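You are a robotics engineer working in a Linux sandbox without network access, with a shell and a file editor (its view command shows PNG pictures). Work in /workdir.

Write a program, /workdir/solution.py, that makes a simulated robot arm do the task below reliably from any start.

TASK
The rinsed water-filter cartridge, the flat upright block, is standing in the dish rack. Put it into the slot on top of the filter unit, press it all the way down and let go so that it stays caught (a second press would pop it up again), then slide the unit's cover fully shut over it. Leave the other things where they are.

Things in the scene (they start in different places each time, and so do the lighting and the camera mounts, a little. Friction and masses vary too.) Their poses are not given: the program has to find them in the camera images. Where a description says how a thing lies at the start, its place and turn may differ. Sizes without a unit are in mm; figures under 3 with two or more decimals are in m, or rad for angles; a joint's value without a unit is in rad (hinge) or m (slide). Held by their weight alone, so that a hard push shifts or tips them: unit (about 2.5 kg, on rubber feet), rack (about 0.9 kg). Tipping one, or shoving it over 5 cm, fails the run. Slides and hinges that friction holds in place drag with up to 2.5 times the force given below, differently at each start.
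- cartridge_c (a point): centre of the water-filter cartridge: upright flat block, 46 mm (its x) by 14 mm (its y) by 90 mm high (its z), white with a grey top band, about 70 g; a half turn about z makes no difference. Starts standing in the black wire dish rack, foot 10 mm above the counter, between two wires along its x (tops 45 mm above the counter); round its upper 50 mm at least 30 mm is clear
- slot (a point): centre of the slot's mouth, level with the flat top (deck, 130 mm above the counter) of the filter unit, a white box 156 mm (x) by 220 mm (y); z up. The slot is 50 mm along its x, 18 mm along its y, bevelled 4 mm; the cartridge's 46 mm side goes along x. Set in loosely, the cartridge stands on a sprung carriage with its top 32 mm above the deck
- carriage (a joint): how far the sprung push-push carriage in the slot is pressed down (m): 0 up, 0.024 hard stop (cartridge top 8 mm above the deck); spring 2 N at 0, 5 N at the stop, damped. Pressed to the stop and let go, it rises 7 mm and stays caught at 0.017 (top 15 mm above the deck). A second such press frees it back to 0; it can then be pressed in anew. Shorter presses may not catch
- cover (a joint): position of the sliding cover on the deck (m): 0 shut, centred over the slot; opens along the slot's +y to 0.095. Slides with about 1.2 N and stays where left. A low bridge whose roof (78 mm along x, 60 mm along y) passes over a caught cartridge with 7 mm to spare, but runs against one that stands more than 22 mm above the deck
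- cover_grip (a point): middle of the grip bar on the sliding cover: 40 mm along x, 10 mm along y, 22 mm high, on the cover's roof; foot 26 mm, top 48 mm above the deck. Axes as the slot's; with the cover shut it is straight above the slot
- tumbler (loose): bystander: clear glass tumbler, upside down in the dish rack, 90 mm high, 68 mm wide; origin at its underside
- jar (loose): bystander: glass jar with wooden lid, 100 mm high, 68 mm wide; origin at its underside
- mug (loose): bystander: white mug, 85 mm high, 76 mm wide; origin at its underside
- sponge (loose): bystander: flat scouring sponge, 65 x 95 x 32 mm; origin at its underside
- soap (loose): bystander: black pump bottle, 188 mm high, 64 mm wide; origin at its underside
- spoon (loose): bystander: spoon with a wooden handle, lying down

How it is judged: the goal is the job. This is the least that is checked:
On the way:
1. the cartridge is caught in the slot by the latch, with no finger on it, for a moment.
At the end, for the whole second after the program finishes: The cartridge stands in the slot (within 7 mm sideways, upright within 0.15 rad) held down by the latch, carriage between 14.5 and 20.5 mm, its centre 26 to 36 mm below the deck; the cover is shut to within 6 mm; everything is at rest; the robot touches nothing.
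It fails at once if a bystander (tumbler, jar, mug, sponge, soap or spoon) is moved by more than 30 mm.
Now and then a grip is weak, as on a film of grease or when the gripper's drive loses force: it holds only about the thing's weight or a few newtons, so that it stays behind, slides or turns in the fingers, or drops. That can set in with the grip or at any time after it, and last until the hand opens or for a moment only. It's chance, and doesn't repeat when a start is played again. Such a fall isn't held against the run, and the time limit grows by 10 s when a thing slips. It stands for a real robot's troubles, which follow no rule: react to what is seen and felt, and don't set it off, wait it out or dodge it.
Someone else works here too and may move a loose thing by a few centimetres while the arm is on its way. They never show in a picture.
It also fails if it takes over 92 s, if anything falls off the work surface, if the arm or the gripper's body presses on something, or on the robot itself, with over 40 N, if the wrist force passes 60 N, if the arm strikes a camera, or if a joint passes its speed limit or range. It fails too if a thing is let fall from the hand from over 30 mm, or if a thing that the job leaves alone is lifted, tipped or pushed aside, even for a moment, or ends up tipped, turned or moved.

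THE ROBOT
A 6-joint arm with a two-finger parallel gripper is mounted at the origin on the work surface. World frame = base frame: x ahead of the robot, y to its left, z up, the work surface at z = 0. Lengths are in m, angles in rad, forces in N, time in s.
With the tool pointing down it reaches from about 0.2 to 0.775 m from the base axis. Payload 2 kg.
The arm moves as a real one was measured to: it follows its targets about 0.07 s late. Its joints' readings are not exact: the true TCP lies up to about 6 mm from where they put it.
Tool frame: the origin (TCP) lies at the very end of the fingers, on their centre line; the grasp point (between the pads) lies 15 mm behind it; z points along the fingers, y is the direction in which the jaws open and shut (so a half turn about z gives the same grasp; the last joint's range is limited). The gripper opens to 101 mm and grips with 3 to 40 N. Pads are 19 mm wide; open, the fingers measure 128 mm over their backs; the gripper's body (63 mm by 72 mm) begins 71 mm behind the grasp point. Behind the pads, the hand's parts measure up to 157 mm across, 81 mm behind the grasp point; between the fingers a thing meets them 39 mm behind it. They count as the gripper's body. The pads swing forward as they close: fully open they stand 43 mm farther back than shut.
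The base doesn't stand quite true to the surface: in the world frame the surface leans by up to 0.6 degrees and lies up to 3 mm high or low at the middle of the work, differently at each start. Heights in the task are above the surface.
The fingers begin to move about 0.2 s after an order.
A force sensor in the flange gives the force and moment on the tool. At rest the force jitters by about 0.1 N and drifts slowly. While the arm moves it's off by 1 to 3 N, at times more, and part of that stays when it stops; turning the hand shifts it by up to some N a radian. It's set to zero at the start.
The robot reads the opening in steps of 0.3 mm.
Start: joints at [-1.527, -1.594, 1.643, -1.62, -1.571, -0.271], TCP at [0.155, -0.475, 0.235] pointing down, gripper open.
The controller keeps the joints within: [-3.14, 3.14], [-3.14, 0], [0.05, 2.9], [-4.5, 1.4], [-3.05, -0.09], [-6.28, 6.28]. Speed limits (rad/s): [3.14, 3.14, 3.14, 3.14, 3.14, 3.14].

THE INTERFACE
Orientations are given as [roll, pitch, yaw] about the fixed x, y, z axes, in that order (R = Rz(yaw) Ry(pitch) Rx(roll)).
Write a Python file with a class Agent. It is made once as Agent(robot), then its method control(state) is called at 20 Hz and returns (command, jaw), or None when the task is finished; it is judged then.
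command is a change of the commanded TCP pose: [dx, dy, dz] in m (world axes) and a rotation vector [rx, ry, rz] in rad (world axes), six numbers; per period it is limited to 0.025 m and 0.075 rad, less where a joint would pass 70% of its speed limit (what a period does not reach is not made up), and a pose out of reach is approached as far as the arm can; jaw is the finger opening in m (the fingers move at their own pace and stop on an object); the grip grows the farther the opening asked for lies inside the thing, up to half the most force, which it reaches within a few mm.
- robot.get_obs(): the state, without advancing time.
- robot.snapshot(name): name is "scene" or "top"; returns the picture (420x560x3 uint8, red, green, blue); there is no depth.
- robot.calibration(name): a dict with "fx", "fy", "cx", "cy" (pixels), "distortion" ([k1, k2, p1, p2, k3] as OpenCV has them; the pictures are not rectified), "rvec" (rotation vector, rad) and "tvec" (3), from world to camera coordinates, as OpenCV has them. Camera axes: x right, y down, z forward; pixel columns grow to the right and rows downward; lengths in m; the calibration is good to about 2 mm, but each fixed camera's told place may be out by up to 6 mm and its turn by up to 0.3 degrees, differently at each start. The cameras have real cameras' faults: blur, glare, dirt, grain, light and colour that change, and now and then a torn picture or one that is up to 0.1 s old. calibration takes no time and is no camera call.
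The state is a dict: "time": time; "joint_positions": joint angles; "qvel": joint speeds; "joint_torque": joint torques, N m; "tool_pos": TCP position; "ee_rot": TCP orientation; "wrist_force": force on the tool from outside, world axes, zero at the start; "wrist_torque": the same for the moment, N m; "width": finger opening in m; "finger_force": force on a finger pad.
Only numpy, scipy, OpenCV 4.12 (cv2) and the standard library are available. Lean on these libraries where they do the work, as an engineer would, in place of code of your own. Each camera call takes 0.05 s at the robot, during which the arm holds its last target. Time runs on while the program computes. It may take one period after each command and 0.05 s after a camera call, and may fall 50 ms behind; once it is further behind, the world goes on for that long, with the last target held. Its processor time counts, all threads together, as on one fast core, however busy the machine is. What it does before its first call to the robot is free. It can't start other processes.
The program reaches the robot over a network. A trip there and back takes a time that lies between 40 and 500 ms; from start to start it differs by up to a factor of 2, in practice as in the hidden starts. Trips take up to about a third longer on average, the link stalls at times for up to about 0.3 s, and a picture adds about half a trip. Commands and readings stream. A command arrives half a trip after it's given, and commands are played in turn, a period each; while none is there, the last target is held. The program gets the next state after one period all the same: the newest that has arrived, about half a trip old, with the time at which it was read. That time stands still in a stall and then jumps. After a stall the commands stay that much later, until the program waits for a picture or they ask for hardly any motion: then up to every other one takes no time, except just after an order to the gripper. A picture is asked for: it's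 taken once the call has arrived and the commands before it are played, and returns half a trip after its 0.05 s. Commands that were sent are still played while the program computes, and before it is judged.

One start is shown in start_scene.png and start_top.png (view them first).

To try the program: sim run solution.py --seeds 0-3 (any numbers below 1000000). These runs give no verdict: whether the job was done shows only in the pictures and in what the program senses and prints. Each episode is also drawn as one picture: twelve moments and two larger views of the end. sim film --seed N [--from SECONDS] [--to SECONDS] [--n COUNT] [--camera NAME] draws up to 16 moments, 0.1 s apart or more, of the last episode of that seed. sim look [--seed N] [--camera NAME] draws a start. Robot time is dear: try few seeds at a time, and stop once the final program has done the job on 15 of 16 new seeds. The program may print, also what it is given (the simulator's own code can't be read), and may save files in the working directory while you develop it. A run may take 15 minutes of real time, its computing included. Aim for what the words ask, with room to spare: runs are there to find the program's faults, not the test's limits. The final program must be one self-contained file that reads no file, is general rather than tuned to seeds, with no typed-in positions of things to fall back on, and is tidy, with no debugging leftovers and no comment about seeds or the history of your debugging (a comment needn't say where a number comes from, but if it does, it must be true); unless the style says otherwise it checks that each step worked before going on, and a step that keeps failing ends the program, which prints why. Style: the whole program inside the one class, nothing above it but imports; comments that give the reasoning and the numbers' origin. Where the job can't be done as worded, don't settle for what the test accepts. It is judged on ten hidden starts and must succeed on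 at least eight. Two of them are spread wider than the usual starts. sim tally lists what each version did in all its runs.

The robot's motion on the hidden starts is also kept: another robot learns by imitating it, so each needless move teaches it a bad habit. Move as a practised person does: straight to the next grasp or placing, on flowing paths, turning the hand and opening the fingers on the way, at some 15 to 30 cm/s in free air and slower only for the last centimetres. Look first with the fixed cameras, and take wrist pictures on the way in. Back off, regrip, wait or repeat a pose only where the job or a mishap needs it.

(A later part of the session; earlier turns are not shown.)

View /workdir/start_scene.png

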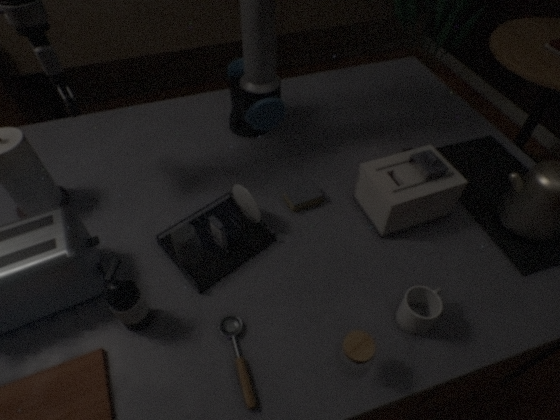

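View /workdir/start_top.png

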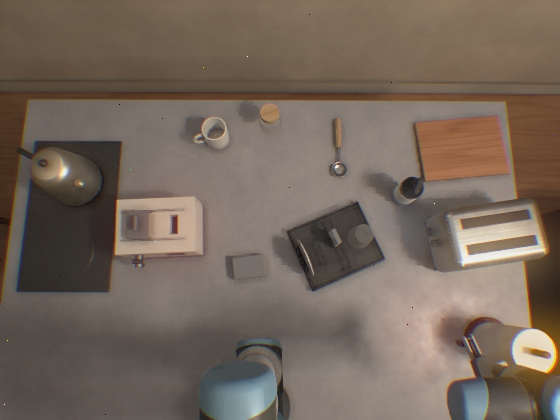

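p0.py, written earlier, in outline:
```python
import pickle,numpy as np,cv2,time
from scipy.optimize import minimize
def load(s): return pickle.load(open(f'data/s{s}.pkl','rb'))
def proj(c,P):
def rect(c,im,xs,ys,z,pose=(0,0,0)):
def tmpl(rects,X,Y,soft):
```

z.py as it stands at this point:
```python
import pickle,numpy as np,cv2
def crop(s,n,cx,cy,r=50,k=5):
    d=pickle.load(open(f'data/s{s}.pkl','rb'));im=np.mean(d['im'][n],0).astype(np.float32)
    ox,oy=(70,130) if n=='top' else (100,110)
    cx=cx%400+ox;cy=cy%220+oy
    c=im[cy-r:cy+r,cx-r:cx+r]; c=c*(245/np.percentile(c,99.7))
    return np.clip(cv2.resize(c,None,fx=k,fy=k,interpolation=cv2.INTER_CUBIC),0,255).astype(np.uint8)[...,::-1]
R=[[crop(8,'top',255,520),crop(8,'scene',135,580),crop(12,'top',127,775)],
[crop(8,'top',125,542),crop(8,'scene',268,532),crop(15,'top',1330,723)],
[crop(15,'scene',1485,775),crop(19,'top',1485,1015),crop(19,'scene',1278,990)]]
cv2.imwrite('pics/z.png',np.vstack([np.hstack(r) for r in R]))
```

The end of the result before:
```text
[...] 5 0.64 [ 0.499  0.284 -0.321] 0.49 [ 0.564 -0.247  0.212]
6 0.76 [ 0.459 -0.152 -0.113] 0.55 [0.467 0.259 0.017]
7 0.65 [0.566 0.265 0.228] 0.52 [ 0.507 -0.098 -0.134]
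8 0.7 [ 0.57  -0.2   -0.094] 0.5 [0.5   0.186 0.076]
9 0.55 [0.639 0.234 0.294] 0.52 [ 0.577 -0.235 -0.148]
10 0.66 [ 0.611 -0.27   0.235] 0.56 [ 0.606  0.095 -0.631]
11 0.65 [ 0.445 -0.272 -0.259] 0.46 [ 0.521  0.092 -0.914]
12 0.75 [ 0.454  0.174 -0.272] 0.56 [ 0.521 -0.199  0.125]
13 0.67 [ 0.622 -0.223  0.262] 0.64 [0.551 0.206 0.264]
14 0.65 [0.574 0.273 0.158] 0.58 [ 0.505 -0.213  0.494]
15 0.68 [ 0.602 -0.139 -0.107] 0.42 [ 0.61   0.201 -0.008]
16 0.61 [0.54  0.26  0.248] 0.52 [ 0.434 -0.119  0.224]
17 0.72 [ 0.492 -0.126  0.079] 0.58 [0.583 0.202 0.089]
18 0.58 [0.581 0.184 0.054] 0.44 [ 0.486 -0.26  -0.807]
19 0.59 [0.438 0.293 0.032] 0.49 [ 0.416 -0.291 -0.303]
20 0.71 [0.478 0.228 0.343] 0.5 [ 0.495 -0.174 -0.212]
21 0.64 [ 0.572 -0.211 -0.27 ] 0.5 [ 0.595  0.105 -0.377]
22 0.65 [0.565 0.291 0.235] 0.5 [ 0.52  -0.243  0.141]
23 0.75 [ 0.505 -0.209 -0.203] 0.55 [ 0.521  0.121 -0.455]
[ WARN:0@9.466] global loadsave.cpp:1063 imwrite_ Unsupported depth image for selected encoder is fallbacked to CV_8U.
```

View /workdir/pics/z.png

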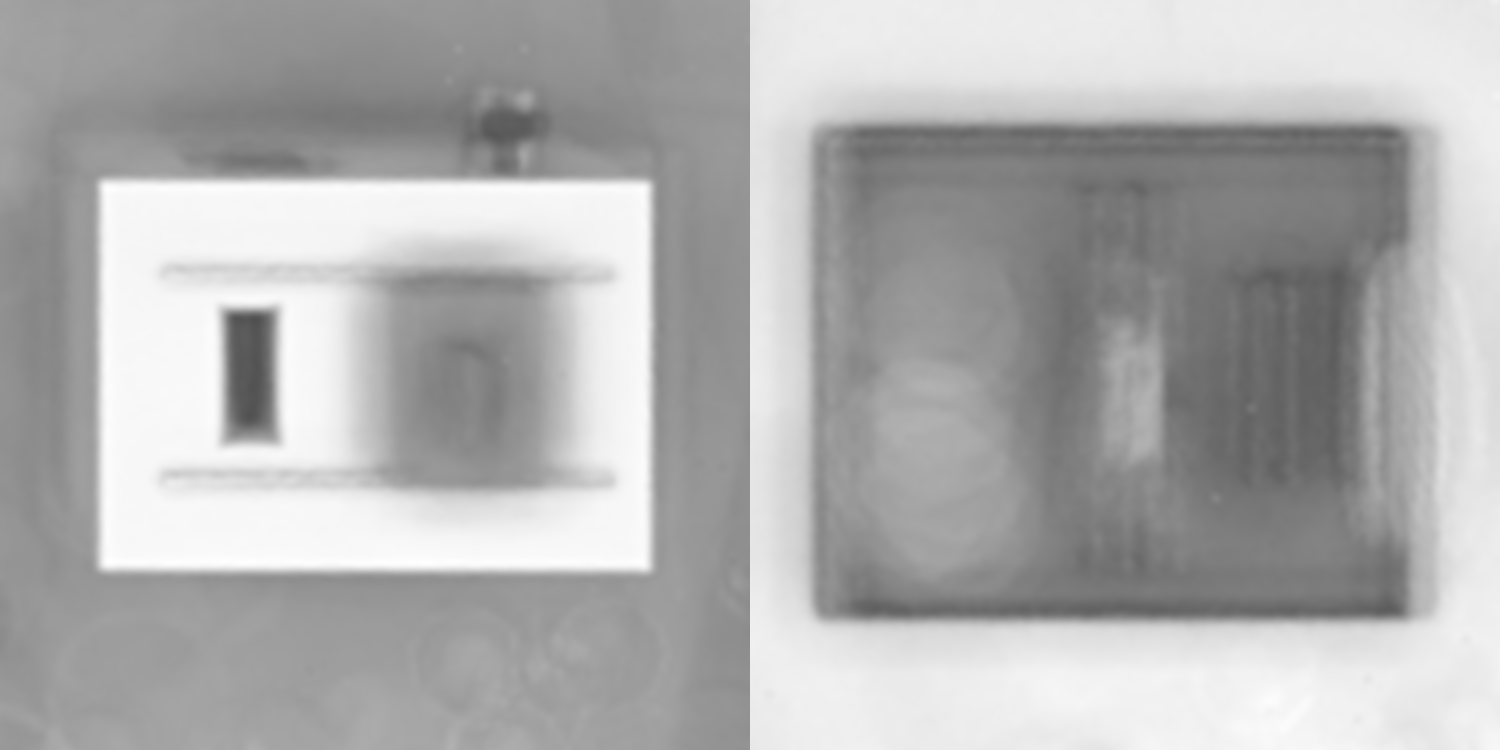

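```bash
cd /workdir; cat > v1.py <<'E'
import numpy as np, cv2, itertools
from scipy.spatial.transform import Rotation as Rot
from scipy.interpolate import BSpline
class V:
    CART=np.array([.023,.007,.045]); UNIT=np.array([.078,.11,.062])
    def setup(s,cal):
        s.cal=cal
        for c in cal.values():
            c['R']=cv2.Rodrigues(np.array(c['rvec']))[0]; c['eye']=-c['R'].T@c['tvec']; c['shift']=np.zeros(2)
        E=[];F=[]
        for a in range(3):
            b,c=(a+1)%3,(a+2)%3
            for sb,sc in itertools.product((-1,1),repeat=2):
                I=np.eye(3);m=sb*I[b]+sc*I[c];d=I[a]*sb*sc
                E.append([m-d,m+d]);F.append([sb*I[b],sc*I[c]])
        s.E=np.array(E);s.F=np.array(F)
    def project(s,n,P):
        c=s.cal[n];q=P@c['R'].T+c['tvec'];x=q[...,0]/q[...,2];y=q[...,1]/q[...,2]
        k1,k2,p1,p2,k3=c['distortion'];r=x*x+y*y;f=1+r*(k1+r*(k2+r*k3))
        return np.stack([c['fx']*(x*f+2*p1*x*y+p2*(r+2*x*x))+c['cx'],c['fy']*(y*f+p1*(r+2*y*y)+2*p2*x*y)+c['cy']],-1)+c['shift']
    def view(s,n,ims):
        g=np.mean([i.astype(np.float32).mean(2) for i in ims],0)
        g=np.log(cv2.GaussianBlur(g,(0,0),.6 if n=='top' else .8)+.15*np.median(g[::4,::4]))
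        return dict(n=n,g=g,d=np.dstack([cv2.Scharr(g,-1,1,0),cv2.Scharr(g,-1,0,1)])/32)
    def edges(s,v,seg,k):
        uv=s.project(v['n'],seg).astype(np.float32);a=uv[...,0,:];d=uv[...,1,:]-a;L=np.linalg.norm(d,axis=-1)+1e-6
        t=((np.arange(k)+.5)/k).astype(np.float32);p=a[...,None,:]+t[:,None]*d[...,None,:]
        g=cv2.remap(v['d'],p.reshape(len(p),-1,2),None,cv2.INTER_CUBIC).reshape(p.shape)
        return (g[...,0]*d[...,1:]-g[...,1]*d[...,:1])/L[...,None],L
    def boxsegs(s,n,p,R,h):
        seg=np.einsum('hij,ekj->heki',R,s.E*h,optimize=True)+p[:,None,None]
        eye=np.einsum('hij,hi->hj',R,s.cal[n]['eye']-p)/h
        vis=np.einsum('hj,efj->hef',eye,s.F)>1
        return seg,vis[...,0]*1.-vis[...,1],vis.all(-1)
    def boxscore(s,v,p,R,h,k=8,dark=-1.,inner=.3):
        seg,sg,inn=s.boxsegs(v['n'],p,R,h);g,L=s.edges(v,seg,k)
        g=np.arcsinh(g/.05).mean(-1);o=g*sg
        return ((np.where(o>0,o,-dark*o)+inner*inn*abs(g))*L).sum(1)/(abs(sg)*L).sum(1)
    def Rz(s,a): return Rot.from_rotvec(np.multiply.outer(a,[0,0,1.])).as_matrix()
    def climb(s,f,x,step,n=7):
        x=np.array(x,float);step=np.array(step,float);G=np.array(list(itertools.product((0,-1,1),repeat=len(x))))
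        for i in range(30):
            c=x+G*step;y=f(c);j=y.argmax();x=c[j]
            if j==0:
                step/=2;n-=1
                if n==0:break
        return x,y[j]
    def grid(s,*a): return np.stack(np.meshgrid(*a,indexing='ij'),-1).reshape(-1,len(a))
    def plan(s,v,z,rects,half,yaws):
        px=.005;xs=np.arange(.1,.97,px);ys=np.arange(-.62,.62,px)
        P=s.grid(xs,ys,[z]).reshape(len(xs),len(ys),3)
        hp=lambda i:i-cv2.GaussianBlur(i,(0,0),3)
        A=hp(cv2.remap(v['g'],s.project(v['n'],P).astype(np.float32),None,cv2.INTER_LINEAR,borderMode=cv2.BORDER_REPLICATE))
        n=int(half/px);u=np.arange(-n,n+1)*px;X0,Y0=np.meshgrid(u,u,indexing='ij');best=(-1,)
        for a in yaws:
            X=np.cos(a)*X0+np.sin(a)*Y0;Y=np.cos(a)*Y0-np.sin(a)*X0;t=np.zeros(X.shape,np.float32)
            for cy,hx,hy,val in rects: t+=np.clip((hx-abs(X))/px+.5,0,1)*np.clip((hy-abs(Y-cy))/px+.5,0,1)*(val-t)
            _,q,_,l=cv2.minMaxLoc(cv2.matchTemplate(A,hp(t),cv2.TM_CCOEFF_NORMED))
            if q>best[0]:best=(q,np.array([xs[l[1]+n],ys[l[0]+n],a]))
        return best
    def flat(s,c,z): return np.c_[c[:,:2],np.full(len(c),z)],s.Rz(c[:,2])
    def rectscore(s,v,p,R,hx,hy,cy=0,k=30):
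        q=np.array([[hx,hy+cy,0],[-hx,hy+cy,0],[-hx,cy-hy,0],[hx,cy-hy,0]]);q=np.stack([q,np.roll(q,-1,0)],1)
        g,L=s.edges(v,np.einsum('hij,ekj->heki',R,q)+p[:,None,None],k)
        return (np.arcsinh(g/.05).mean(-1)*L).sum(1)/L.sum(1)
    def deckscore(s,v,p,R): return s.rectscore(v,p,R,.078,.11)-.3*s.rectscore(v,p,R,.027,.011,-.05,10)
    def survey(s,top,sc):
        q,u=s.plan(top,.13,[(0,.078,.11,1),(-.05,.027,.011,-.3),(.038,.039,.03,.2)],.15,np.radians(np.arange(-180,180,6)))
        u,qu=s.climb(lambda c:s.deckscore(top,*s.flat(c,.13)),u,[.002,.002,.02],4)
        q2,k=s.plan(top,.035,[(0,.098,.118,-1)],.17,np.radians(np.arange(-90,90,5)))
        k,qk=s.climb(lambda c:-s.boxscore(top,*s.flat(c,.02),np.array([.097,.117,.02]),30,inner=0),k,[.002,.002,.02],4)
        Rk=s.Rz(k[2]);g=s.grid(np.arange(-.075,.075,.002),np.arange(-.008,.009,.002),[0])@Rk.T+k
        f=lambda c:s.boxscore(top,*s.flat(c,.055),s.CART)-.02*((c[:,2]-k[2])/.03)**2
        c,qc=s.climb(f,g[f(g).argmax()],[.001,.001,.02],3)
        f=lambda c:s.deckscore(sc,*s.flat(c,.13));a=np.arange(-.03,.031,.003);g=s.grid(a,a,[0])+u
        u2,qu2=s.climb(f,g[f(g).argmax()],[.002,.002,.02],4)
        f=lambda c:s.boxscore(sc,*s.flat(c,.055),s.CART,dark=.5)-.02*((c[:,2]-k[2])/.03)**2;a=np.arange(-.012,.013,.002);g=s.grid(a,a,[0])+c+(u2-u)*[1,1,0]
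        c2,qc2=s.climb(f,g[f(g).argmax()],[.001,.001,.02],3)
        return dict(u=u,k=k,c=c,u2=u2,c2=c2,q=np.array([q,qu,q2,qk,qc,qu2,qc2]))
E
cat > t1.py <<'E'
from v1 import *; from p0 import load; import time
np.set_printoptions(precision=2,suppress=True,linewidth=200)
def draw(s,n,im,p,R,h,r=25,k=4):
    c=s.project(n,p[0]).astype(int);o=c-r;t=im[o[1]:o[1]+2*r,o[0]:o[0]+2*r].astype(np.float32);t*=240/np.percentile(t,99.5)
    t=np.clip(cv2.resize(t,None,fx=k,fy=k,interpolation=cv2.INTER_CUBIC),0,255).astype(np.uint8)[...,::-1].copy()
    seg,sg,inn=s.boxsegs(n,p,R,h)
    for e,a in zip(seg[0],sg[0]):
        if a:
            for q in ((s.project(n,e)-o+.5)*k-.5).round().astype(int): cv2.circle(t,tuple(map(int,q)),1,(0,0,255),-1)
    return t
if __name__=='__main__':
  T=[]
  for i in range(24):
    d=load(i);s=V();s.setup(d['cal']);rs=[]
    for j in range(3):
        t=time.process_time();rs.append(s.survey(s.view('top',d['im']['top'][j:j+1]),s.view('scene',d['im']['scene'][j:j+1])))
    r=rs[0];print(i,'%.2f'%(time.process_time()-t),r['q'],'c-k',((r['c']-r['k'])@s.Rz(r['k'][2])*1e3).round(1),'du',((r['u2']-r['u'])*1e3).round(1),'dc-du',((r['c2']-r['c']-r['u2']+r['u'])*1e3)[:2].round(1),np.array([np.ptp([x[k][:2] for x in rs],axis=0).max()*1e3 for k in('u','c','u2','c2')]).round(1))
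    T+=[draw(s,'top',d['im']['top'][0],*s.flat(r['c'][None],.055),s.CART),draw(s,'scene',d['im']['scene'][0],*s.flat(r['c2'][None],.055),s.CART)]
  cv2.imwrite('pics/z.png',np.vstack([np.hstack(T[i:i+8]) for i in range(0,48,8)]))
E
python3 t1.py
```

View /workdir/pics/z.png

```text
0 0.09 [0.7  2.69 0.59 1.64 1.85 2.38 1.15] c-k [29.5  4.4  0. ] du [-15.5   0.8   7.5] dc-du [-4.2  5. ] [0.  0.  0.5 0.7]
1 0.09 [0.63 2.14 0.47 1.43 2.18 2.63 1.23] c-k [-26.6   2.6  -5. ] du [  9.2 -10.8   5. ] dc-du [-1.   1.5] [0.  0.3 0.2 3.2]
2 0.09 [0.74 2.87 0.55 1.99 2.56 2.6  2.21] c-k [ 11.6   6.5 -15. ] du [-5.   4.3 12.5] dc-du [-2.2 -2.3] [0.  0.3 0.  1.2]
3 0.09 [0.68 2.58 0.58 2.13 2.56 2.23 2.25] c-k [-21.2   1.9   5. ] du [2.8 1.3 5. ] dc-du [4. 1.] [0.2 0.2 0.  1.8]
4 0.09 [0.77 2.74 0.58 1.94 2.25 2.17 2.22] c-k [ 7.1  5.  -5. ] du [-3.   0.   7.5] dc-du [-3.   3.8] [0.  0.  0.3 1.5]
5 0.09 [0.67 2.24 0.46 2.   2.42 2.78 2.35] c-k [32.1 -3.3  5. ] du [-3.  -0.2 17.5] dc-du [ 6.8 -0.8] [0.  0.  0.2 1. ]
6 0.09 [0.79 2.5  0.58 2.05 2.3  2.03 1.1 ] c-k [-20.    2.5  -5. ] du [1.8 2.7 0. ] dc-du [-0.3 -0.3] [0.2 0.7 0.  0.5]
7 0.09 [0.67 2.67 0.49 2.14 2.66 2.22 2.58] c-k [  1.7  -1.7 -10. ] du [-4.2  7.  -2.5] dc-du [-3.  -0.3] [0.  0.  0.2 5. ]
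8 0.09 [0.75 2.79 0.59 2.07 2.25 2.72 2.26] c-k [1.6 4.7 5. ] du [7.5 2.  2.5] dc-du [-1.2 -5.5] [0.  0.3 0.  0.7]
9 0.09 [0.56 2.02 0.52 2.2  2.51 2.76 2.03] c-k [ -0.7  -0.5 -20. ] du [-9.5  1.3  5. ] dc-du [-0.5  0.8] [0.  0.3 0.  1. ]
10 0.09 [0.7  2.67 0.67 1.96 2.25 2.73 1.  ] c-k [ 30.7   5.2 -10. ] du [2.8 5.  5. ] dc-du [-1.5  2.7] [0.  0.2 0.3 1.8]
11 0.09 [0.66 1.76 0.53 1.29 0.87 2.02 2.18] c-k [6.5 1.4 0. ] du [ 6.  -4.2  0. ] dc-du [12.8  9. ] [ 1.  12.3  0.3  1.7]
12 0.09 [0.69 2.61 0.53 2.19 2.04 2.08 2.11] c-k [24.1 -4.9  5. ] du [ 7.  -6.5  2.5] dc-du [-5.2  3.5] [0.  0.2 0.  0.5]
13 0.09 [0.65 2.51 0.52 1.52 1.07 2.48 2.08] c-k [-2.5  4.9 10. ] du [-6.  -1.3  2.5] dc-du [-2.5 -3.8] [0.  1.3 0.3 0.2]
14 0.09 [0.6  2.6  0.54 1.78 1.74 2.2  2.61] c-k [ 7.1 -3.8 -5. ] du [ 0.8 -1.5 -2.5] dc-du [-1.8  1.7] [0.  0.  0.  0.5]
15 0.09 [0.73 2.95 0.45 1.71 2.09 2.44 2.39] c-k [32.5  5.  10. ] du [ 3.8 -3.3  5. ] dc-du [-3.  -1.5] [0.  0.3 0.2 0.6]
16 0.09 [0.64 2.41 0.54 2.26 2.53 2.17 2.01] c-k [ 20.2  -2.3 -10. ] du [ 7.2  7.8 -2.5] dc-du [-2.7  2.5] [0.  0.2 0.2 0.8]
17 0.08 [0.72 2.78 0.58 2.03 2.29 2.59 0.71] c-k [-26.3   3.1 -10. ] du [10.  -5.8  7.5] dc-du [-4.  -2.5] [0.  0.  0.2 1.3]
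18 0.09 [0.57 1.77 0.53 2.05 2.36 2.11 0.47] c-k [-20.   -0.7  10. ] du [3.2 0.5 7.5] dc-du [12.8  2. ] [0.  0.2 0.2 7. ]
19 0.09 [0.6  2.5  0.43 1.79 1.44 2.11 2.28] c-k [ 29.9  -4.3 -10. ] du [-9.2 -1.3  7.5] dc-du [-1.3 -0.7] [0.  0.1 0.  0.2]
20 0.09 [0.72 2.54 0.49 2.04 2.35 2.77 2.3 ] c-k [ 0.2 -0.8 -5. ] du [ 5.   0.3 -7.5] dc-du [-6.2  4.3] [0.  0.1 0.3 3. ]
21 0.08 [0.63 2.7  0.44 1.89 1.7  1.35 1.48] c-k [15.7  5.2 20. ] du [-10.2  -4.8   0. ] dc-du [-3.5 -1. ] [0.  0.5 0.  5. ]
22 0.09 [0.69 2.92 0.5  1.83 2.14 2.49 2.71] c-k [ 7.6 -3.3  0. ] du [-1.5  3.   2.5] dc-du [-1.  4.] [0.2 0.5 0.  0.2]
23 0.08 [0.77 2.81 0.61 1.93 2.19 2.36 2.81] c-k [ 2.8  5.  -5. ] du [-4.5  8.2  2.5] dc-du [ 0.2 -3.3] [0.  0.3 0.  0.8]
```

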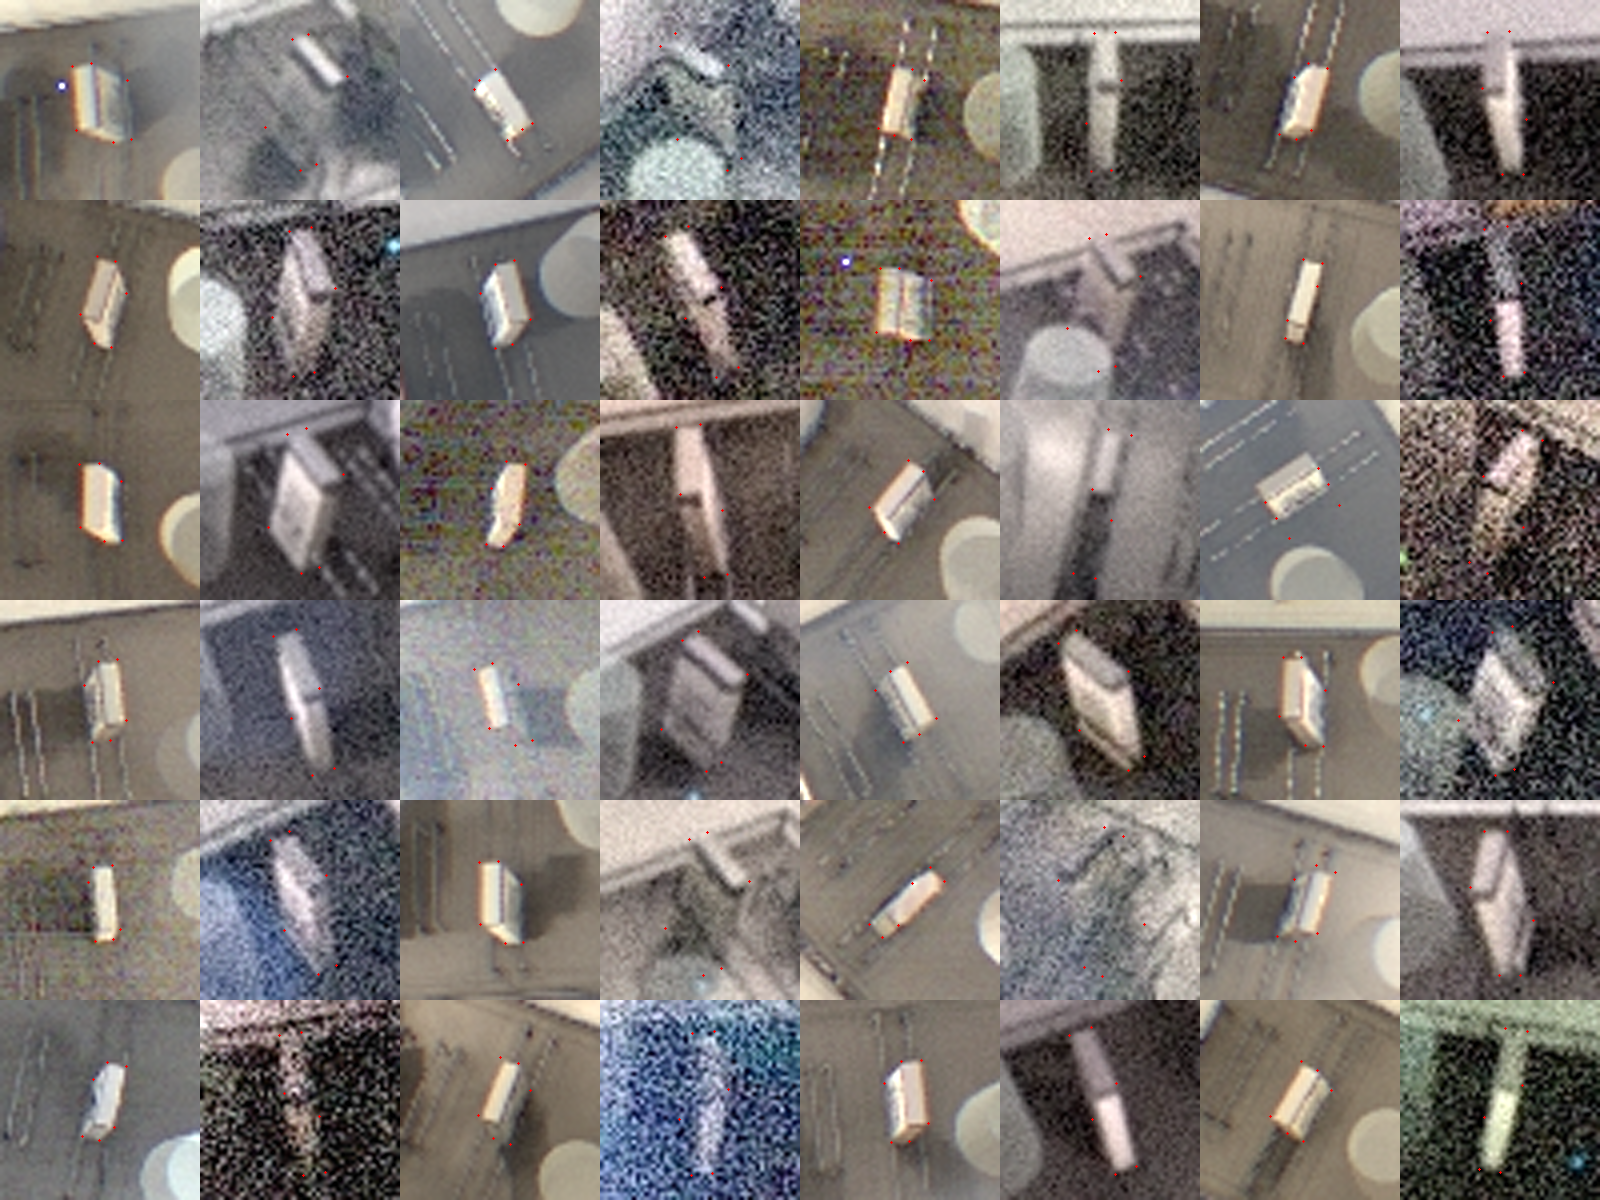

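```bash
cd /workdir; cat > t2.py <<'E'
from v1 import *; from p0 import load
from scipy.optimize import minimize
from scipy.ndimage import map_coordinates as mc
np.set_printoptions(precision=1,suppress=True,linewidth=200)
def ridge(s,v,k,z,hx,hy):
    q=np.array([[hx,hy,0],[-hx,hy,0],[-hx,-hy,0],[hx,-hy,0]]);t=np.linspace(0,1,40)[:,None,None];P=(q*(1-t)+np.roll(q,-1,0)*t).reshape(-1,3)@s.Rz(k[2]).T+[k[0],k[1],z]
    uv=s.project(v['n'],P).astype(np.float32)
    return np.arcsinh(cv2.remap(v['l'],uv[None],None,cv2.INTER_CUBIC)/.05).mean()
A=[];T=[]
for i in range(24):
    d=load(i);s=V();s.setup(d['cal']);top=s.view('top',d['im']['top']);sc=s.view('scene',d['im']['scene']);r=s.survey(top,sc)
    for v in(top,sc):v['l']=cv2.Laplacian(v['g'],-1)
    k=r['k'].copy();o=(r['c']-k)@s.Rz(k[2]);k+=s.Rz(k[2])@[0,o[1],0];k2=k+(r['u2']-r['u'])*[1,1,0]
    def f(x):
        x=x/1e3;t=0
        for v,kk in((top,k+x[:3]*[1,1,10]),(sc,k2+x[3:6]*[1,1,10])):
            t+=ridge(s,v,kk,.042+x[6],.096+x[7],.116+x[8])-s.boxscore(v,*s.flat(kk[None],.004),np.array([.096+x[9],.116+x[10],.004]),30,inner=0)[0]
        return -t
    m=minimize(f,np.zeros(11),method='Nelder-Mead',options=dict(initial_simplex=np.vstack([np.zeros(11),2*np.eye(11)]),xatol=.05,adaptive=True));A.append(m.x)
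    kk=k+m.x[:3]*[.001,.001,.01];print(i,m.x,round(m.fun,2),(r['c']-kk)@s.Rz(kk[2])*1e3)
print(np.median(A,0))
E
python3 t2.py
```

```text
0 [  0.9  -3.8   0.    1.4   1.9  -0.  -11.4   0.8   3.2   5.4   3.5] -5.49 [29.   3.8 -0. ]
1 [-0.1  2.9 -0.6 -0.1  4.8 -0.5 -6.7 -3.8 -0.6  4.1  6.2] -4.27 [-28.4  -2.7   5.6]
2 [ 0.9  1.8 -0.3 -3.9 -5.1 -0.3  4.6 -1.9 -2.1  3.7 -0.8] -5.79 [11.2 -1.9 -6.7]
3 [-1.6  1.2  0.8  2.4 -3.   0.6  1.8 -0.2  1.4 -0.4  3.6] -4.93 [-19.4  -0.6  -3.2]
4 [  1.3  -1.5  -0.3   2.3   2.3   1.  -14.4   2.3  -3.6   4.    4.2] -5.33 [ 5.6  1.3 -2.1]
5 [-3.2 -4.8  0.3  4.6 -1.9  1.  11.4 -1.4  2.1 -3.8  6.2] -4.73 [36.2  3.9  2.5]
6 [  0.8   1.7  -0.3   2.8   2.    0.2 -10.4   0.5  -2.2   4.3   3.9] -5.51 [-21.1  -1.7  -7. ]
7 [-1.4  1.9 -0.1  4.2 -3.8 -1.1 -1.   0.1 -2.2  1.4  4.5] -5.76 [ 3.4 -1.7 -9.2]
8 [ 0.6 -2.3 -0.3  2.4 -5.7 -0.2 -1.1 -0.7 -3.   4.8  3. ] -4.59 [1.1 2.3 7.7]
9 [-2.6 -2.7 -0.5  2.4  0.4  0.7 -0.4  0.9 -5.6  3.   4.3] -5.73 [  1.2   3.1 -14.6]
10 [ -0.5  -1.1   0.5   2.1  -5.3   1.5 -10.3  -0.1  -2.5   3.5   4.4] -5.63 [ 30.6   1.  -14.9]
11 [-0.1 -0.6  0.1  1.6  1.4  0.   9.7 -3.4  5.2  2.3  2.5] -5.09 [ 6.9  0.4 -5.8]
12 [-2.  -4.1 -0.1  1.8 -3.1 -0.4  5.9 -0.7  1.8 -0.7  0.4] -4.31 [27.2  3.8  1.2]
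13 [-4.5  0.2  0.1  4.  -4.1  0.7  8.2  1.   0.2  0.7  6.1] -3.76 [ 1.8 -1.4  8.6]
14 [ 0.2  0.1 -0.3 -0.1  1.1 -0.5 -1.2  0.2 -5.   3.9  4.7] -5.29 [ 6.9 -0.  -2.3]
15 [-3.7 -1.7 -0.   1.  -2.2  1.2  3.3  1.6 -1.8  0.8  2.8] -4.19 [36.5  1.7 15.4]
16 [ 0.   0.7  0.4  0.1  2.2 -0.5  0.  -0.3 -3.4  4.5  3.7] -6.07 [ 19.5  -0.8 -13.5]
17 [ -0.   -3.3  -0.2   0.4  -1.6   0.3 -11.3   0.4   0.3   4.5   1.8] -5.46 [-26.    3.3  -7.7]
18 [-3.3  4.8  0.7  6.3 -4.7  0.4 15.7 -0.9 -4.8 -3.1  3. ] -4.59 [-14.   -0.9   2.7]
19 [-0.1 -1.7  0.3  2.  -4.9  1.  -7.9 -1.5  6.1  4.8  7.3] -5.12 [ 29.4   1.6 -12.8]
20 [-2.9 -0.2 -0.8  0.1  3.2 -1.6  3.7 -0.5 -4.4  0.6  5.6] -5.73 [3.  0.8 3. ]
21 [ 0.1  4.2  0.1 -1.6 -2.   0.7 -1.6  0.5  2.  -0.9  1.1] -3.13 [17.1 -4.  19.3]
22 [ 0.4  0.7  0.1  0.5  4.6 -0.4 -5.5  0.1 -4.   5.7  5. ] -5.58 [ 7.3 -0.6 -0.8]
23 [ 0.  -2.1  0.1  1.7 -4.4  0.5 -2.6 -0.4 -3.   4.5  4.4] -6.33 [ 1.8  1.8 -6.4]
[-0.1 -0.4 -0.   1.8 -2.   0.2 -1.1 -0.2 -2.1  3.6  4. ]
```

```bash
cd /workdir; cat > t3.py <<'E'
from v1 import *; from p0 import load
np.set_printoptions(precision=1,suppress=True,linewidth=200)
def ridge(s,v,p,R,hx,hy):
    q=np.array([[hx,hy,0],[-hx,hy,0],[-hx,-hy,0],[hx,-hy,0]]);t=np.linspace(0,1,30)[:,None,None];P=np.einsum('hij,kj->hki',R,(q*(1-t)+np.roll(q,-1,0)*t).reshape(-1,3))+p[:,None]
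    return np.arcsinh(cv2.remap(v['l'],s.project(v['n'],P).astype(np.float32),None,cv2.INTER_CUBIC)/.05).mean(1)
D=[]
for i in range(24):
    d=load(i);s=V();s.setup(d['cal']);top=s.view('top',d['im']['top']);sc=s.view('scene',d['im']['scene']);r=s.survey(top,sc)
    for v in(top,sc):v['l']=cv2.Laplacian(v['g'],-1)
    D.append((s,top,sc,r))
def run(z,ins,th):
    o=[];q=[];dd=[]
    for s,top,sc,r in D:
        ks=[]
        for v,k in((top,r['k']),(sc,r['k']+(r['u2']-r['u'])*[1,1,0])):
            f=lambda c:ridge(s,v,*s.flat(c,z),.1-ins,.12-ins)-s.boxscore(v,*s.flat(c,th/2),np.array([.1,.12,th/2]),20,inner=0)
            a=np.arange(-.009,.01,.003);g=s.grid(a,a,[0])+k
            k,y=s.climb(f,g[f(g).argmax()],[.001,.001,.01],3);q.append(y);ks.append(k)
        o.append((r['c']-ks[0])@s.Rz(k[2])*1e3);dd.append((ks[1]-ks[0]-r['u2']+r['u'])*1e3)
    print(z,ins,th,(np.reshape(q,(-1,2)).mean(0)*10),np.mean(o,0)[1:],np.std(o,0)[1:],np.mean(dd,0),np.std(dd,0));return np.array(o)
for z in(.028,.033,.038,.043):
    for ins in(.002,.004,.006): o=run(z,ins,.008)
E
python3 t3.py
```

```text
0.028 0.002 0.008 [28.8 25.2] [ 2.1 -2.4] [3. 9.] [ 1.3  1.3 -2.4] [3.  4.5 5.7]
0.028 0.004 0.008 [31.5 25.4] [ 1.4 -2.2] [3.4 9.3] [ 2.   0.6 -4.1] [2.6 3.5 8. ]
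0.028 0.006 0.008 [30.2 23.4] [ 1.6 -2.1] [ 2.9 10. ] [-2.7  1.1 -2. ] [2.9 5.  8.3]
0.033 0.002 0.008 [25.9 22.9] [ 1.3 -2.7] [ 3.5 10.1] [ 4.4 -0.1 -1.8] [ 3.7  4.  10.9]
0.033 0.004 0.008 [30.2 24.1] [ 1.4 -2.6] [3.9 9.1] [ 4.5 -0.6 -3.5] [ 3.   3.5 11.2]
0.033 0.006 0.008 [29.8 24.5] [ 1.5 -1.6] [ 3.5 10.3] [ 0.   0.5 -3.3] [2.9 5.5 8.1]
0.038 0.002 0.008 [22.6 18.9] [ 2.1 -3. ] [ 3.6 10.4] [ 4.5  0.5 -2.9] [3.7 3.5 8.3]
0.038 0.004 0.008 [28.3 20.9] [ 1.7 -3.1] [4.4 8.6] [ 6.2 -0.5 -6.5] [3.6 3.7 9.4]
0.038 0.006 0.008 [28.8 22.2] [ 1.6 -3.1] [ 2.9 10.3] [ 4.  -0.4 -5.1] [3.3 3.9 8.4]
0.043 0.002 0.008 [21.2 18.6] [ 2.9 -2.7] [3.7 8.9] [-0.4  2.9 -4.9] [3.7 5.  8.7]
0.043 0.004 0.008 [26.  18.6] [ 2.7 -3.4] [4.3 8.1] [ 3.8  1.3 -1.9] [ 3.5  4.5 11.9]
0.043 0.006 0.008 [26.9 18.5] [ 1.7 -3.3] [ 4.8 11. ] [ 4.8 -0.9 -5.8] [ 3.8  4.9 11.9]
```

```bash
cd /workdir; sed -i 's/^for z in(.028.*/for z in(.018,.021,.024,.027):/; s/^    for ins in.*/    for ins,th in((.003,.004),(.0045,.004),(.0045,.001)): o=run(z,ins,th)\nprint(o.T)/' t3.py; python3 t3.py; ls pics; python3 - <<'E'
exec(open('z.py').read().split('R=[[')[0])
R=[[crop(2,'top',968,140,55,7),crop(3,'top',1468,112,55,7)],[crop(12,'scene',128,792,55,7),crop(17,'scene',676,995,55,7)]]
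cv2.imwrite('pics/z.png',np.vstack([np.hstack(r) for r in R]))
E
```

View /workdir/pics/z.png

```text
0.018 0.003 0.004 [32.9 21.8] [ 2.1 -2.7] [3.7 9.3] [ 0.2  1.1 -5.8] [6.1 4.2 8.2]
0.018 0.0045 0.004 [30.  20.6] [ 2.3 -3.1] [ 2.8 10.9] [ 0.3  0.7 -6.1] [ 5.4  4.3 10.8]
0.018 0.0045 0.001 [29.2 20.5] [ 2.2 -2.3] [ 2.9 10.7] [-2.7  1.5 -3.3] [6.6 4.3 8.7]
0.021 0.003 0.004 [32.3 24. ] [ 2.  -2.5] [3.9 8.8] [-0.3  1.1 -3. ] [5.7 4.4 9.5]
0.021 0.0045 0.004 [29.9 21.7] [ 2.1 -3.6] [ 3.1 10.2] [-1.8  1.4 -3.3] [4.3 4.3 7.6]
0.021 0.0045 0.001 [29.1 22.2] [ 1.9 -1.9] [ 3.1 10.3] [-3.5  1.8 -1.6] [6.  5.1 9. ]
0.024 0.003 0.004 [31.7 25.4] [ 1.4 -2.6] [2.8 9.2] [-1.1  1.4 -3.3] [2.7 3.4 9.6]
0.024 0.0045 0.004 [29.8 23.7] [ 1.9 -3.6] [3.4 9.5] [-1.7  2.  -2. ] [3.4 4.1 9. ]
0.024 0.0045 0.001 [29.  23.5] [ 2.  -3.2] [ 3.4 10.1] [-3.1  2.3 -2.9] [3.1 4.3 8.9]
0.027 0.003 0.004 [30.5 25.6] [ 1.9 -3.3] [3.1 8.9] [ 0.   1.1 -5.2] [2.7 3.6 8. ]
0.027 0.0045 0.004 [29.5 24.8] [ 2.  -3.3] [ 3.6 10. ] [ 0.1  1.6 -4.7] [ 3.   4.  10.4]
0.027 0.0045 0.001 [28.6 24.2] [ 2.  -3.4] [3.6 9.7] [-0.8  1.9 -4.7] [ 2.7  4.2 10.1]
[[ 29.1 -27.5  10.6 -22.9   7.8  29.2 -21.7   1.2  -1.3  -5.1  30.5   6.9  22.7  -1.5   6.7  29.3  18.1 -25.3 -24.1  28.3  -4.   15.    5.9   1.5]
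 [  5.6   4.9   4.6   4.6   4.4  -3.8   5.4  -1.7   3.7   2.1   5.4   2.7  -4.5   4.9  -4.1   5.4  -0.5   3.2  -0.2  -3.2   1.9   5.5  -3.4   5.2]
 [  7.5  -7.5 -12.5   2.5  -5.    2.5  -5.  -10.   -5.  -22.5 -15.   -5.    0.   10.   -2.5  12.5 -15.   -5.    7.5 -12.5 -10.   20.   -7.5  -5. ]]
look_1.png
look_2.png
look_3.png
sheet_scene.png
sheet_top.png
z.png
```

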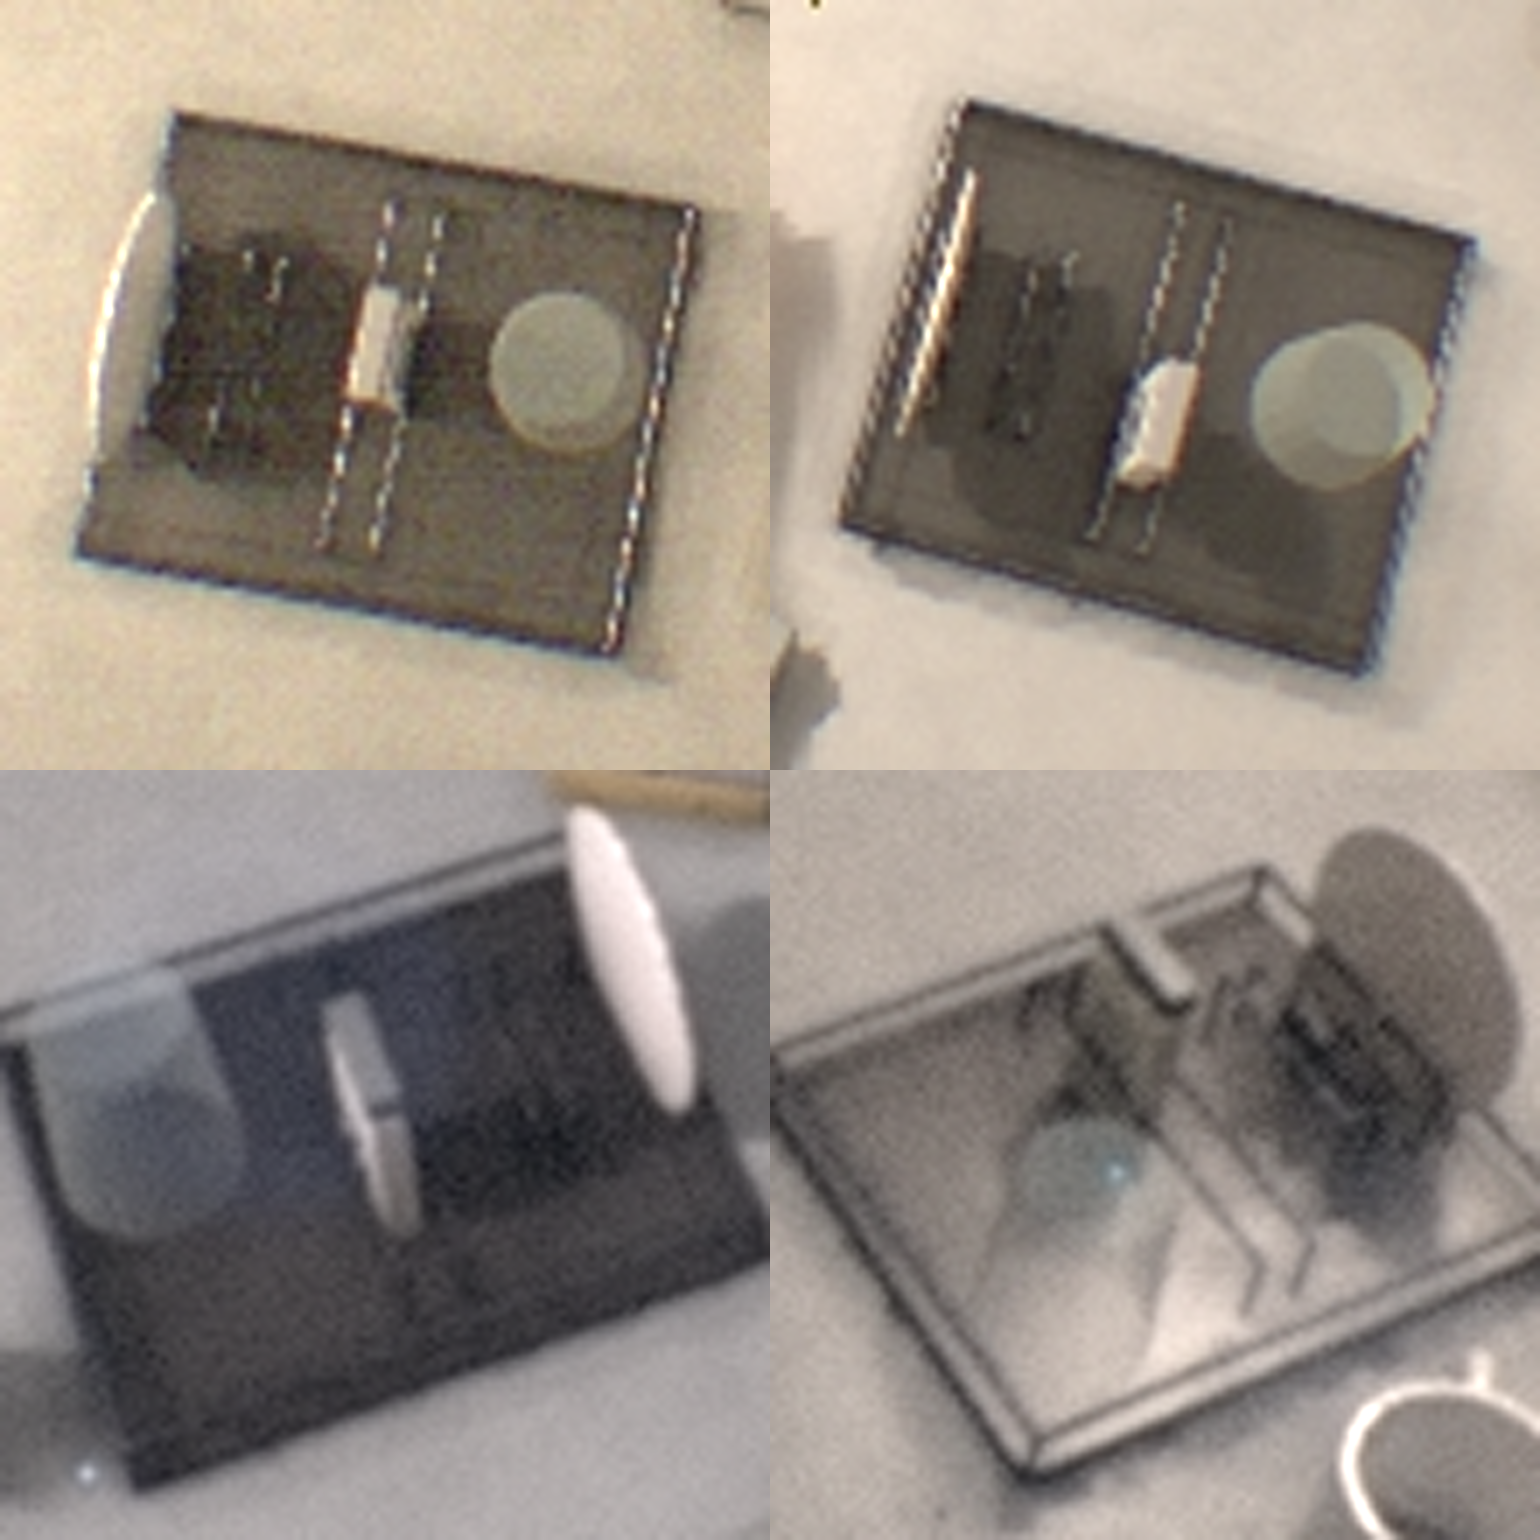

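```bash
cd /workdir; cat > t4.py <<'E'
from v1 import *; from p0 import load
W=np.zeros((2,900,1500),np.uint8)
for i in range(24):
    if i==11: continue
    d=load(i);s=V();s.setup(d['cal']);top=s.view('top',d['im']['top']);sc=s.view('scene',d['im']['scene']);r=s.survey(top,sc)
    k=r['k'].copy();R=s.Rz(k[2]);o=(r['c']-k)@R;k+=R@[0,o[1],0]
    g=np.mean(d['im']['top'],(0,3)).astype(np.float32)
    for j,sg in enumerate((-1,1)):
        ys=sg*.12+np.arange(-375,375)*.0001;P=s.grid(np.r_[-.09:-.06:.002,.06:.085:.002],ys,[0]).reshape(-1,750,3)@R.T+[k[0],k[1],0]
        p=cv2.remap(g,s.project('top',P).astype(np.float32),None,cv2.INTER_CUBIC).mean(0)
        e=(s.cal['top']['eye']-[k[0],k[1],0])@R;sl=(sg*.12-e[1])/e[2];y=int(450+sl*1200)
        W[0,y-7:y+7,j*750:j*750+750]=(p-p.min())/np.ptp(p)*255
o=cv2.cvtColor(W[0],cv2.COLOR_GRAY2BGR);o[450]=o[:,375]=o[:,1125]=(0,0,255);cv2.imwrite('pics/z.png',o)
E
python3 t4.py
```

View /workdir/pics/z.png

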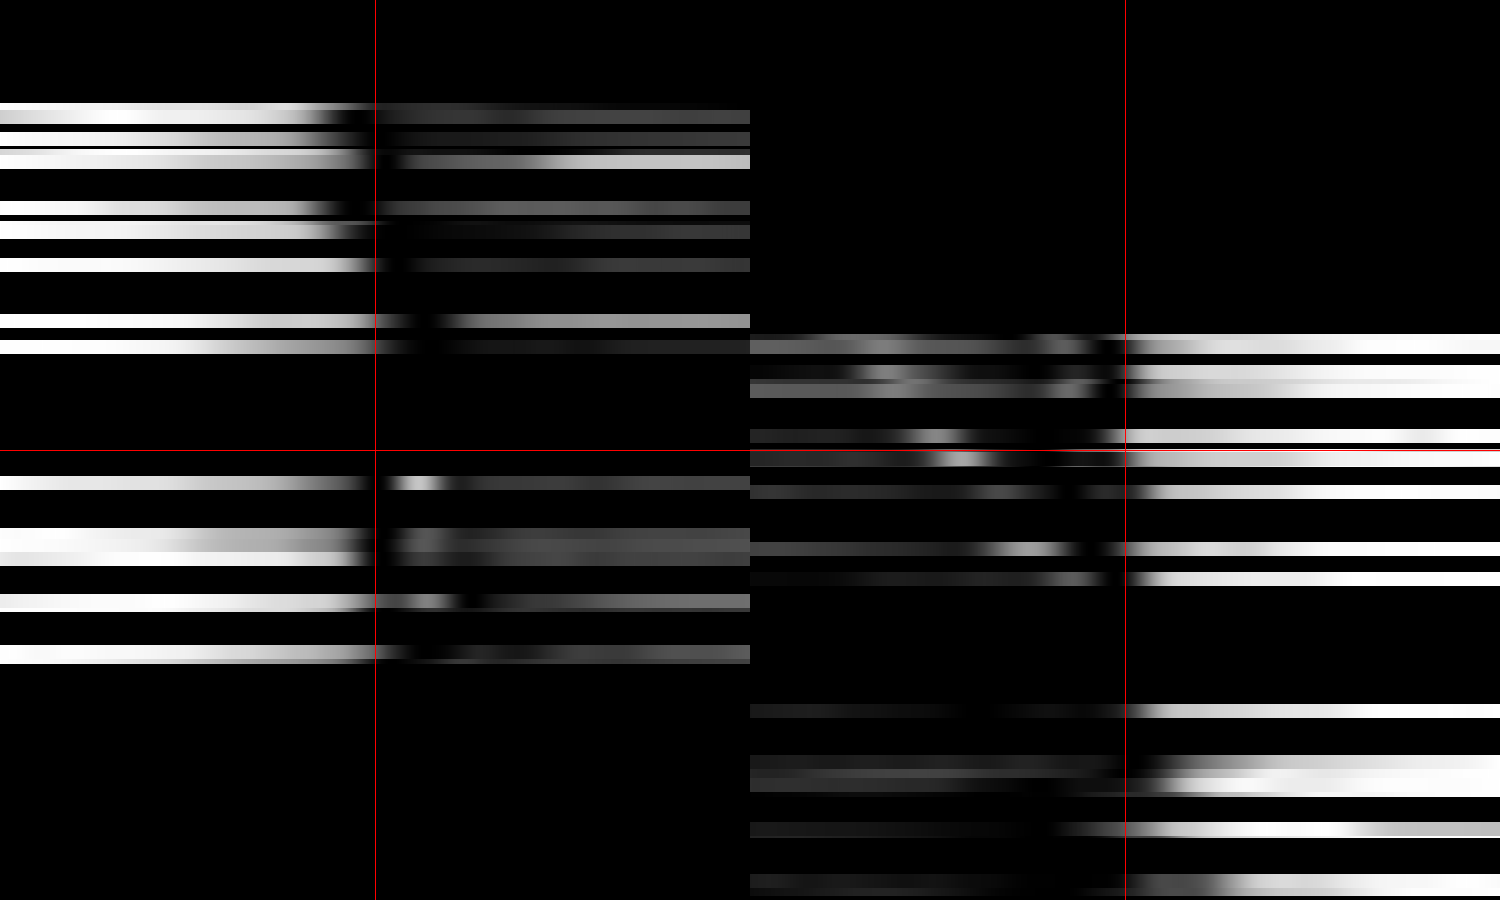

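```bash
cd /workdir; cat v1.py > e1.py; cat >> e1.py <<'E'
import pickle
class Agent(V):
    def __init__(s,r):
        s.r=r;s.setup({n:dict(r.calibration(n)) for n in('top','scene')});s.g=s.run();s.log=[];s.shots=[];s.tag=''
        st=r.get_obs();s.p=np.array(st['tool_pos']);s.R=Rot.from_euler('xyz',st['ee_rot']);s.jaw=.101
    def control(s,st):
        s.st=st;p,R=s.p.copy(),s.R
        try: next(s.g)
        except StopIteration:
            k='%08d'%(abs(s.cal['top']['tvec'][0]*1e8)%1e8);print(k)
            pickle.dump(dict(cal=s.cal,log=s.log,shots=s.shots,sv=s.sv),open('data/e%s.pkl'%k,'wb'));return None
        s.log.append((s.tag,s.p.copy(),s.jaw,st))
        return np.r_[s.p-p,(s.R*R.inv()).as_rotvec()],s.jaw
    def snap(s,n):
        im=s.r.snapshot(n);s.shots.append((s.tag,n,im,s.r.get_obs()));return s.view(n,[im])
    def move(s,pts,R=None,v=.28,v1=0,a=.7):
        P=np.vstack([s.p,pts]);k=min(3,len(P)-1);C=BSpline(np.r_[[0]*k,np.linspace(0,1,len(P)-k+1),[1]*k],P,k)(np.linspace(0,1,200))
        L=np.r_[0,np.cumsum(np.linalg.norm(np.diff(C,axis=0),axis=1))];sp=np.minimum(v,np.sqrt(np.minimum(2*a*L,v1*v1+2*a*(L[-1]-L))))
        T=np.r_[0,np.cumsum(2*np.diff(L)/(sp[1:]+sp[:-1]))];n=int(np.ceil(T[-1]/.05));R0=s.R;w=(R*R0.inv()).as_rotvec() if R is not None else np.zeros(3)
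        for i in range(1,n+1):
            u=i/n;s.p=np.array([np.interp(u*T[-1],T,c) for c in C.T]);s.R=Rot.from_rotvec(w*u*u*(3-2*u))*R0;yield
    def wait(s,n):
        for i in range(n):yield
    def look(s,tag):
        s.tag=tag;yield from s.wait(4);s.snap('scene');s.snap('top')
    def push(s,d,L,v,F):
        f0=s.st['wrist_force']
        for i in range(int(L/v/.05)):
            s.p=s.p+np.array(d)*v*.05;yield
            if -(s.st['wrist_force']-f0)@d>F:return True
    def run(s):
        r=s.sv=s.survey(s.snap('top'),s.snap('scene'));du=(r['u2']-r['u'])/2;c=r['c']+du;u=r['u']+du;Z=np.array([0,0,1.])
        c3=np.r_[c[:2],.1];Ru=s.Rz(u[2]);sl=np.r_[u[:2],.13]-.05*Ru[:,1];D=lambda a:Rot.from_euler('xyz',[np.pi,0,a])
        s.jaw=.045
        yield from s.move([np.r_[c[:2],.25]*.5+s.p*.5,c3+.15*Z,c3+.02*Z],D(r['k'][2]));yield from s.look('hover')
        s.tag='down';yield from s.move([c3-.025*Z],v=.1);s.jaw=0.004;s.tag='close';yield from s.wait(25);yield from s.look('grip')
        s.tag='lift';yield from s.move([c3+.06*Z],v=.1);yield from s.look('lifted');s.tag='carry'
        yield from s.move([c3+.2*Z,sl+.17*Z,sl+.08*Z],D(u[2]));yield from s.look('over')
        s.tag='insert';hit=yield from s.push(-Z,.03,.012,5)
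        if hit:
            yield from s.wait(10);yield from s.look('hit');return
        yield from s.push(-Z,.042,.03,4);yield from s.look('in');s.jaw=.035;s.tag='open';yield from s.wait(12)
        yield from s.move([sl+.045*Z]);s.jaw=0;yield from s.wait(12);yield from s.look('loose');s.tag='press'
        yield from s.push(-Z,.045,.012,9);yield from s.wait(8);s.tag='up'
        yield from s.move([sl+.07*Z]);yield from s.look('caught')
        yield from s.move([sl+.07*Z+.135*Ru[:,1]]);yield from s.move([sl+.034*Z+.135*Ru[:,1]]);s.tag='slide'
        yield from s.push(-Ru[:,1],.1,.06,8);s.tag='slide2';yield from s.push(-Ru[:,1],.03,.01,5);yield from s.wait(8);yield from s.look('shut')
        yield from s.move([s.p+.02*Ru[:,1],s.p+.02*Ru[:,1]+.06*Z]);yield from s.look('end')
E
sim run e1.py --seeds 2-4; ls pics
```

```text
seed 2: ran (15.57 s, 0.08 s of it while the program computed)
  peaks (forces smoothed over 0.04 s; joint_speed as a share of its limit): {'wrist_N': 24.7, 'joint_speed': 0.26}
  printed:
    00923350
seed 3: ran (14.02 s, 0.08 s of it while the program computed)
  peaks (forces smoothed over 0.04 s; joint_speed as a share of its limit): {'wrist_N': 31.52, 'joint_speed': 0.19}; upsets: ['unit was moved 25 mm at 9.1 s']
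  printed:
    05850099
seed 4: ran (15.68 s, 0.08 s of it while the program computed)
  peaks (forces smoothed over 0.04 s; joint_speed as a share of its limit): {'wrist_N': 18.65, 'joint_speed': 0.21}
  printed:
    10430362
seed 2 drawn, picture: /workdir/pics/film_27_2.png
seed 3 drawn, picture: /workdir/pics/film_27_3.png
seed 4 drawn, picture: /workdir/pics/film_27_4.png
3 run
film_27_2.png
film_27_3.png
film_27_4.png
look_1.png
look_2.png
look_3.png
sheet_scene.png
sheet_top.png
z.png
```

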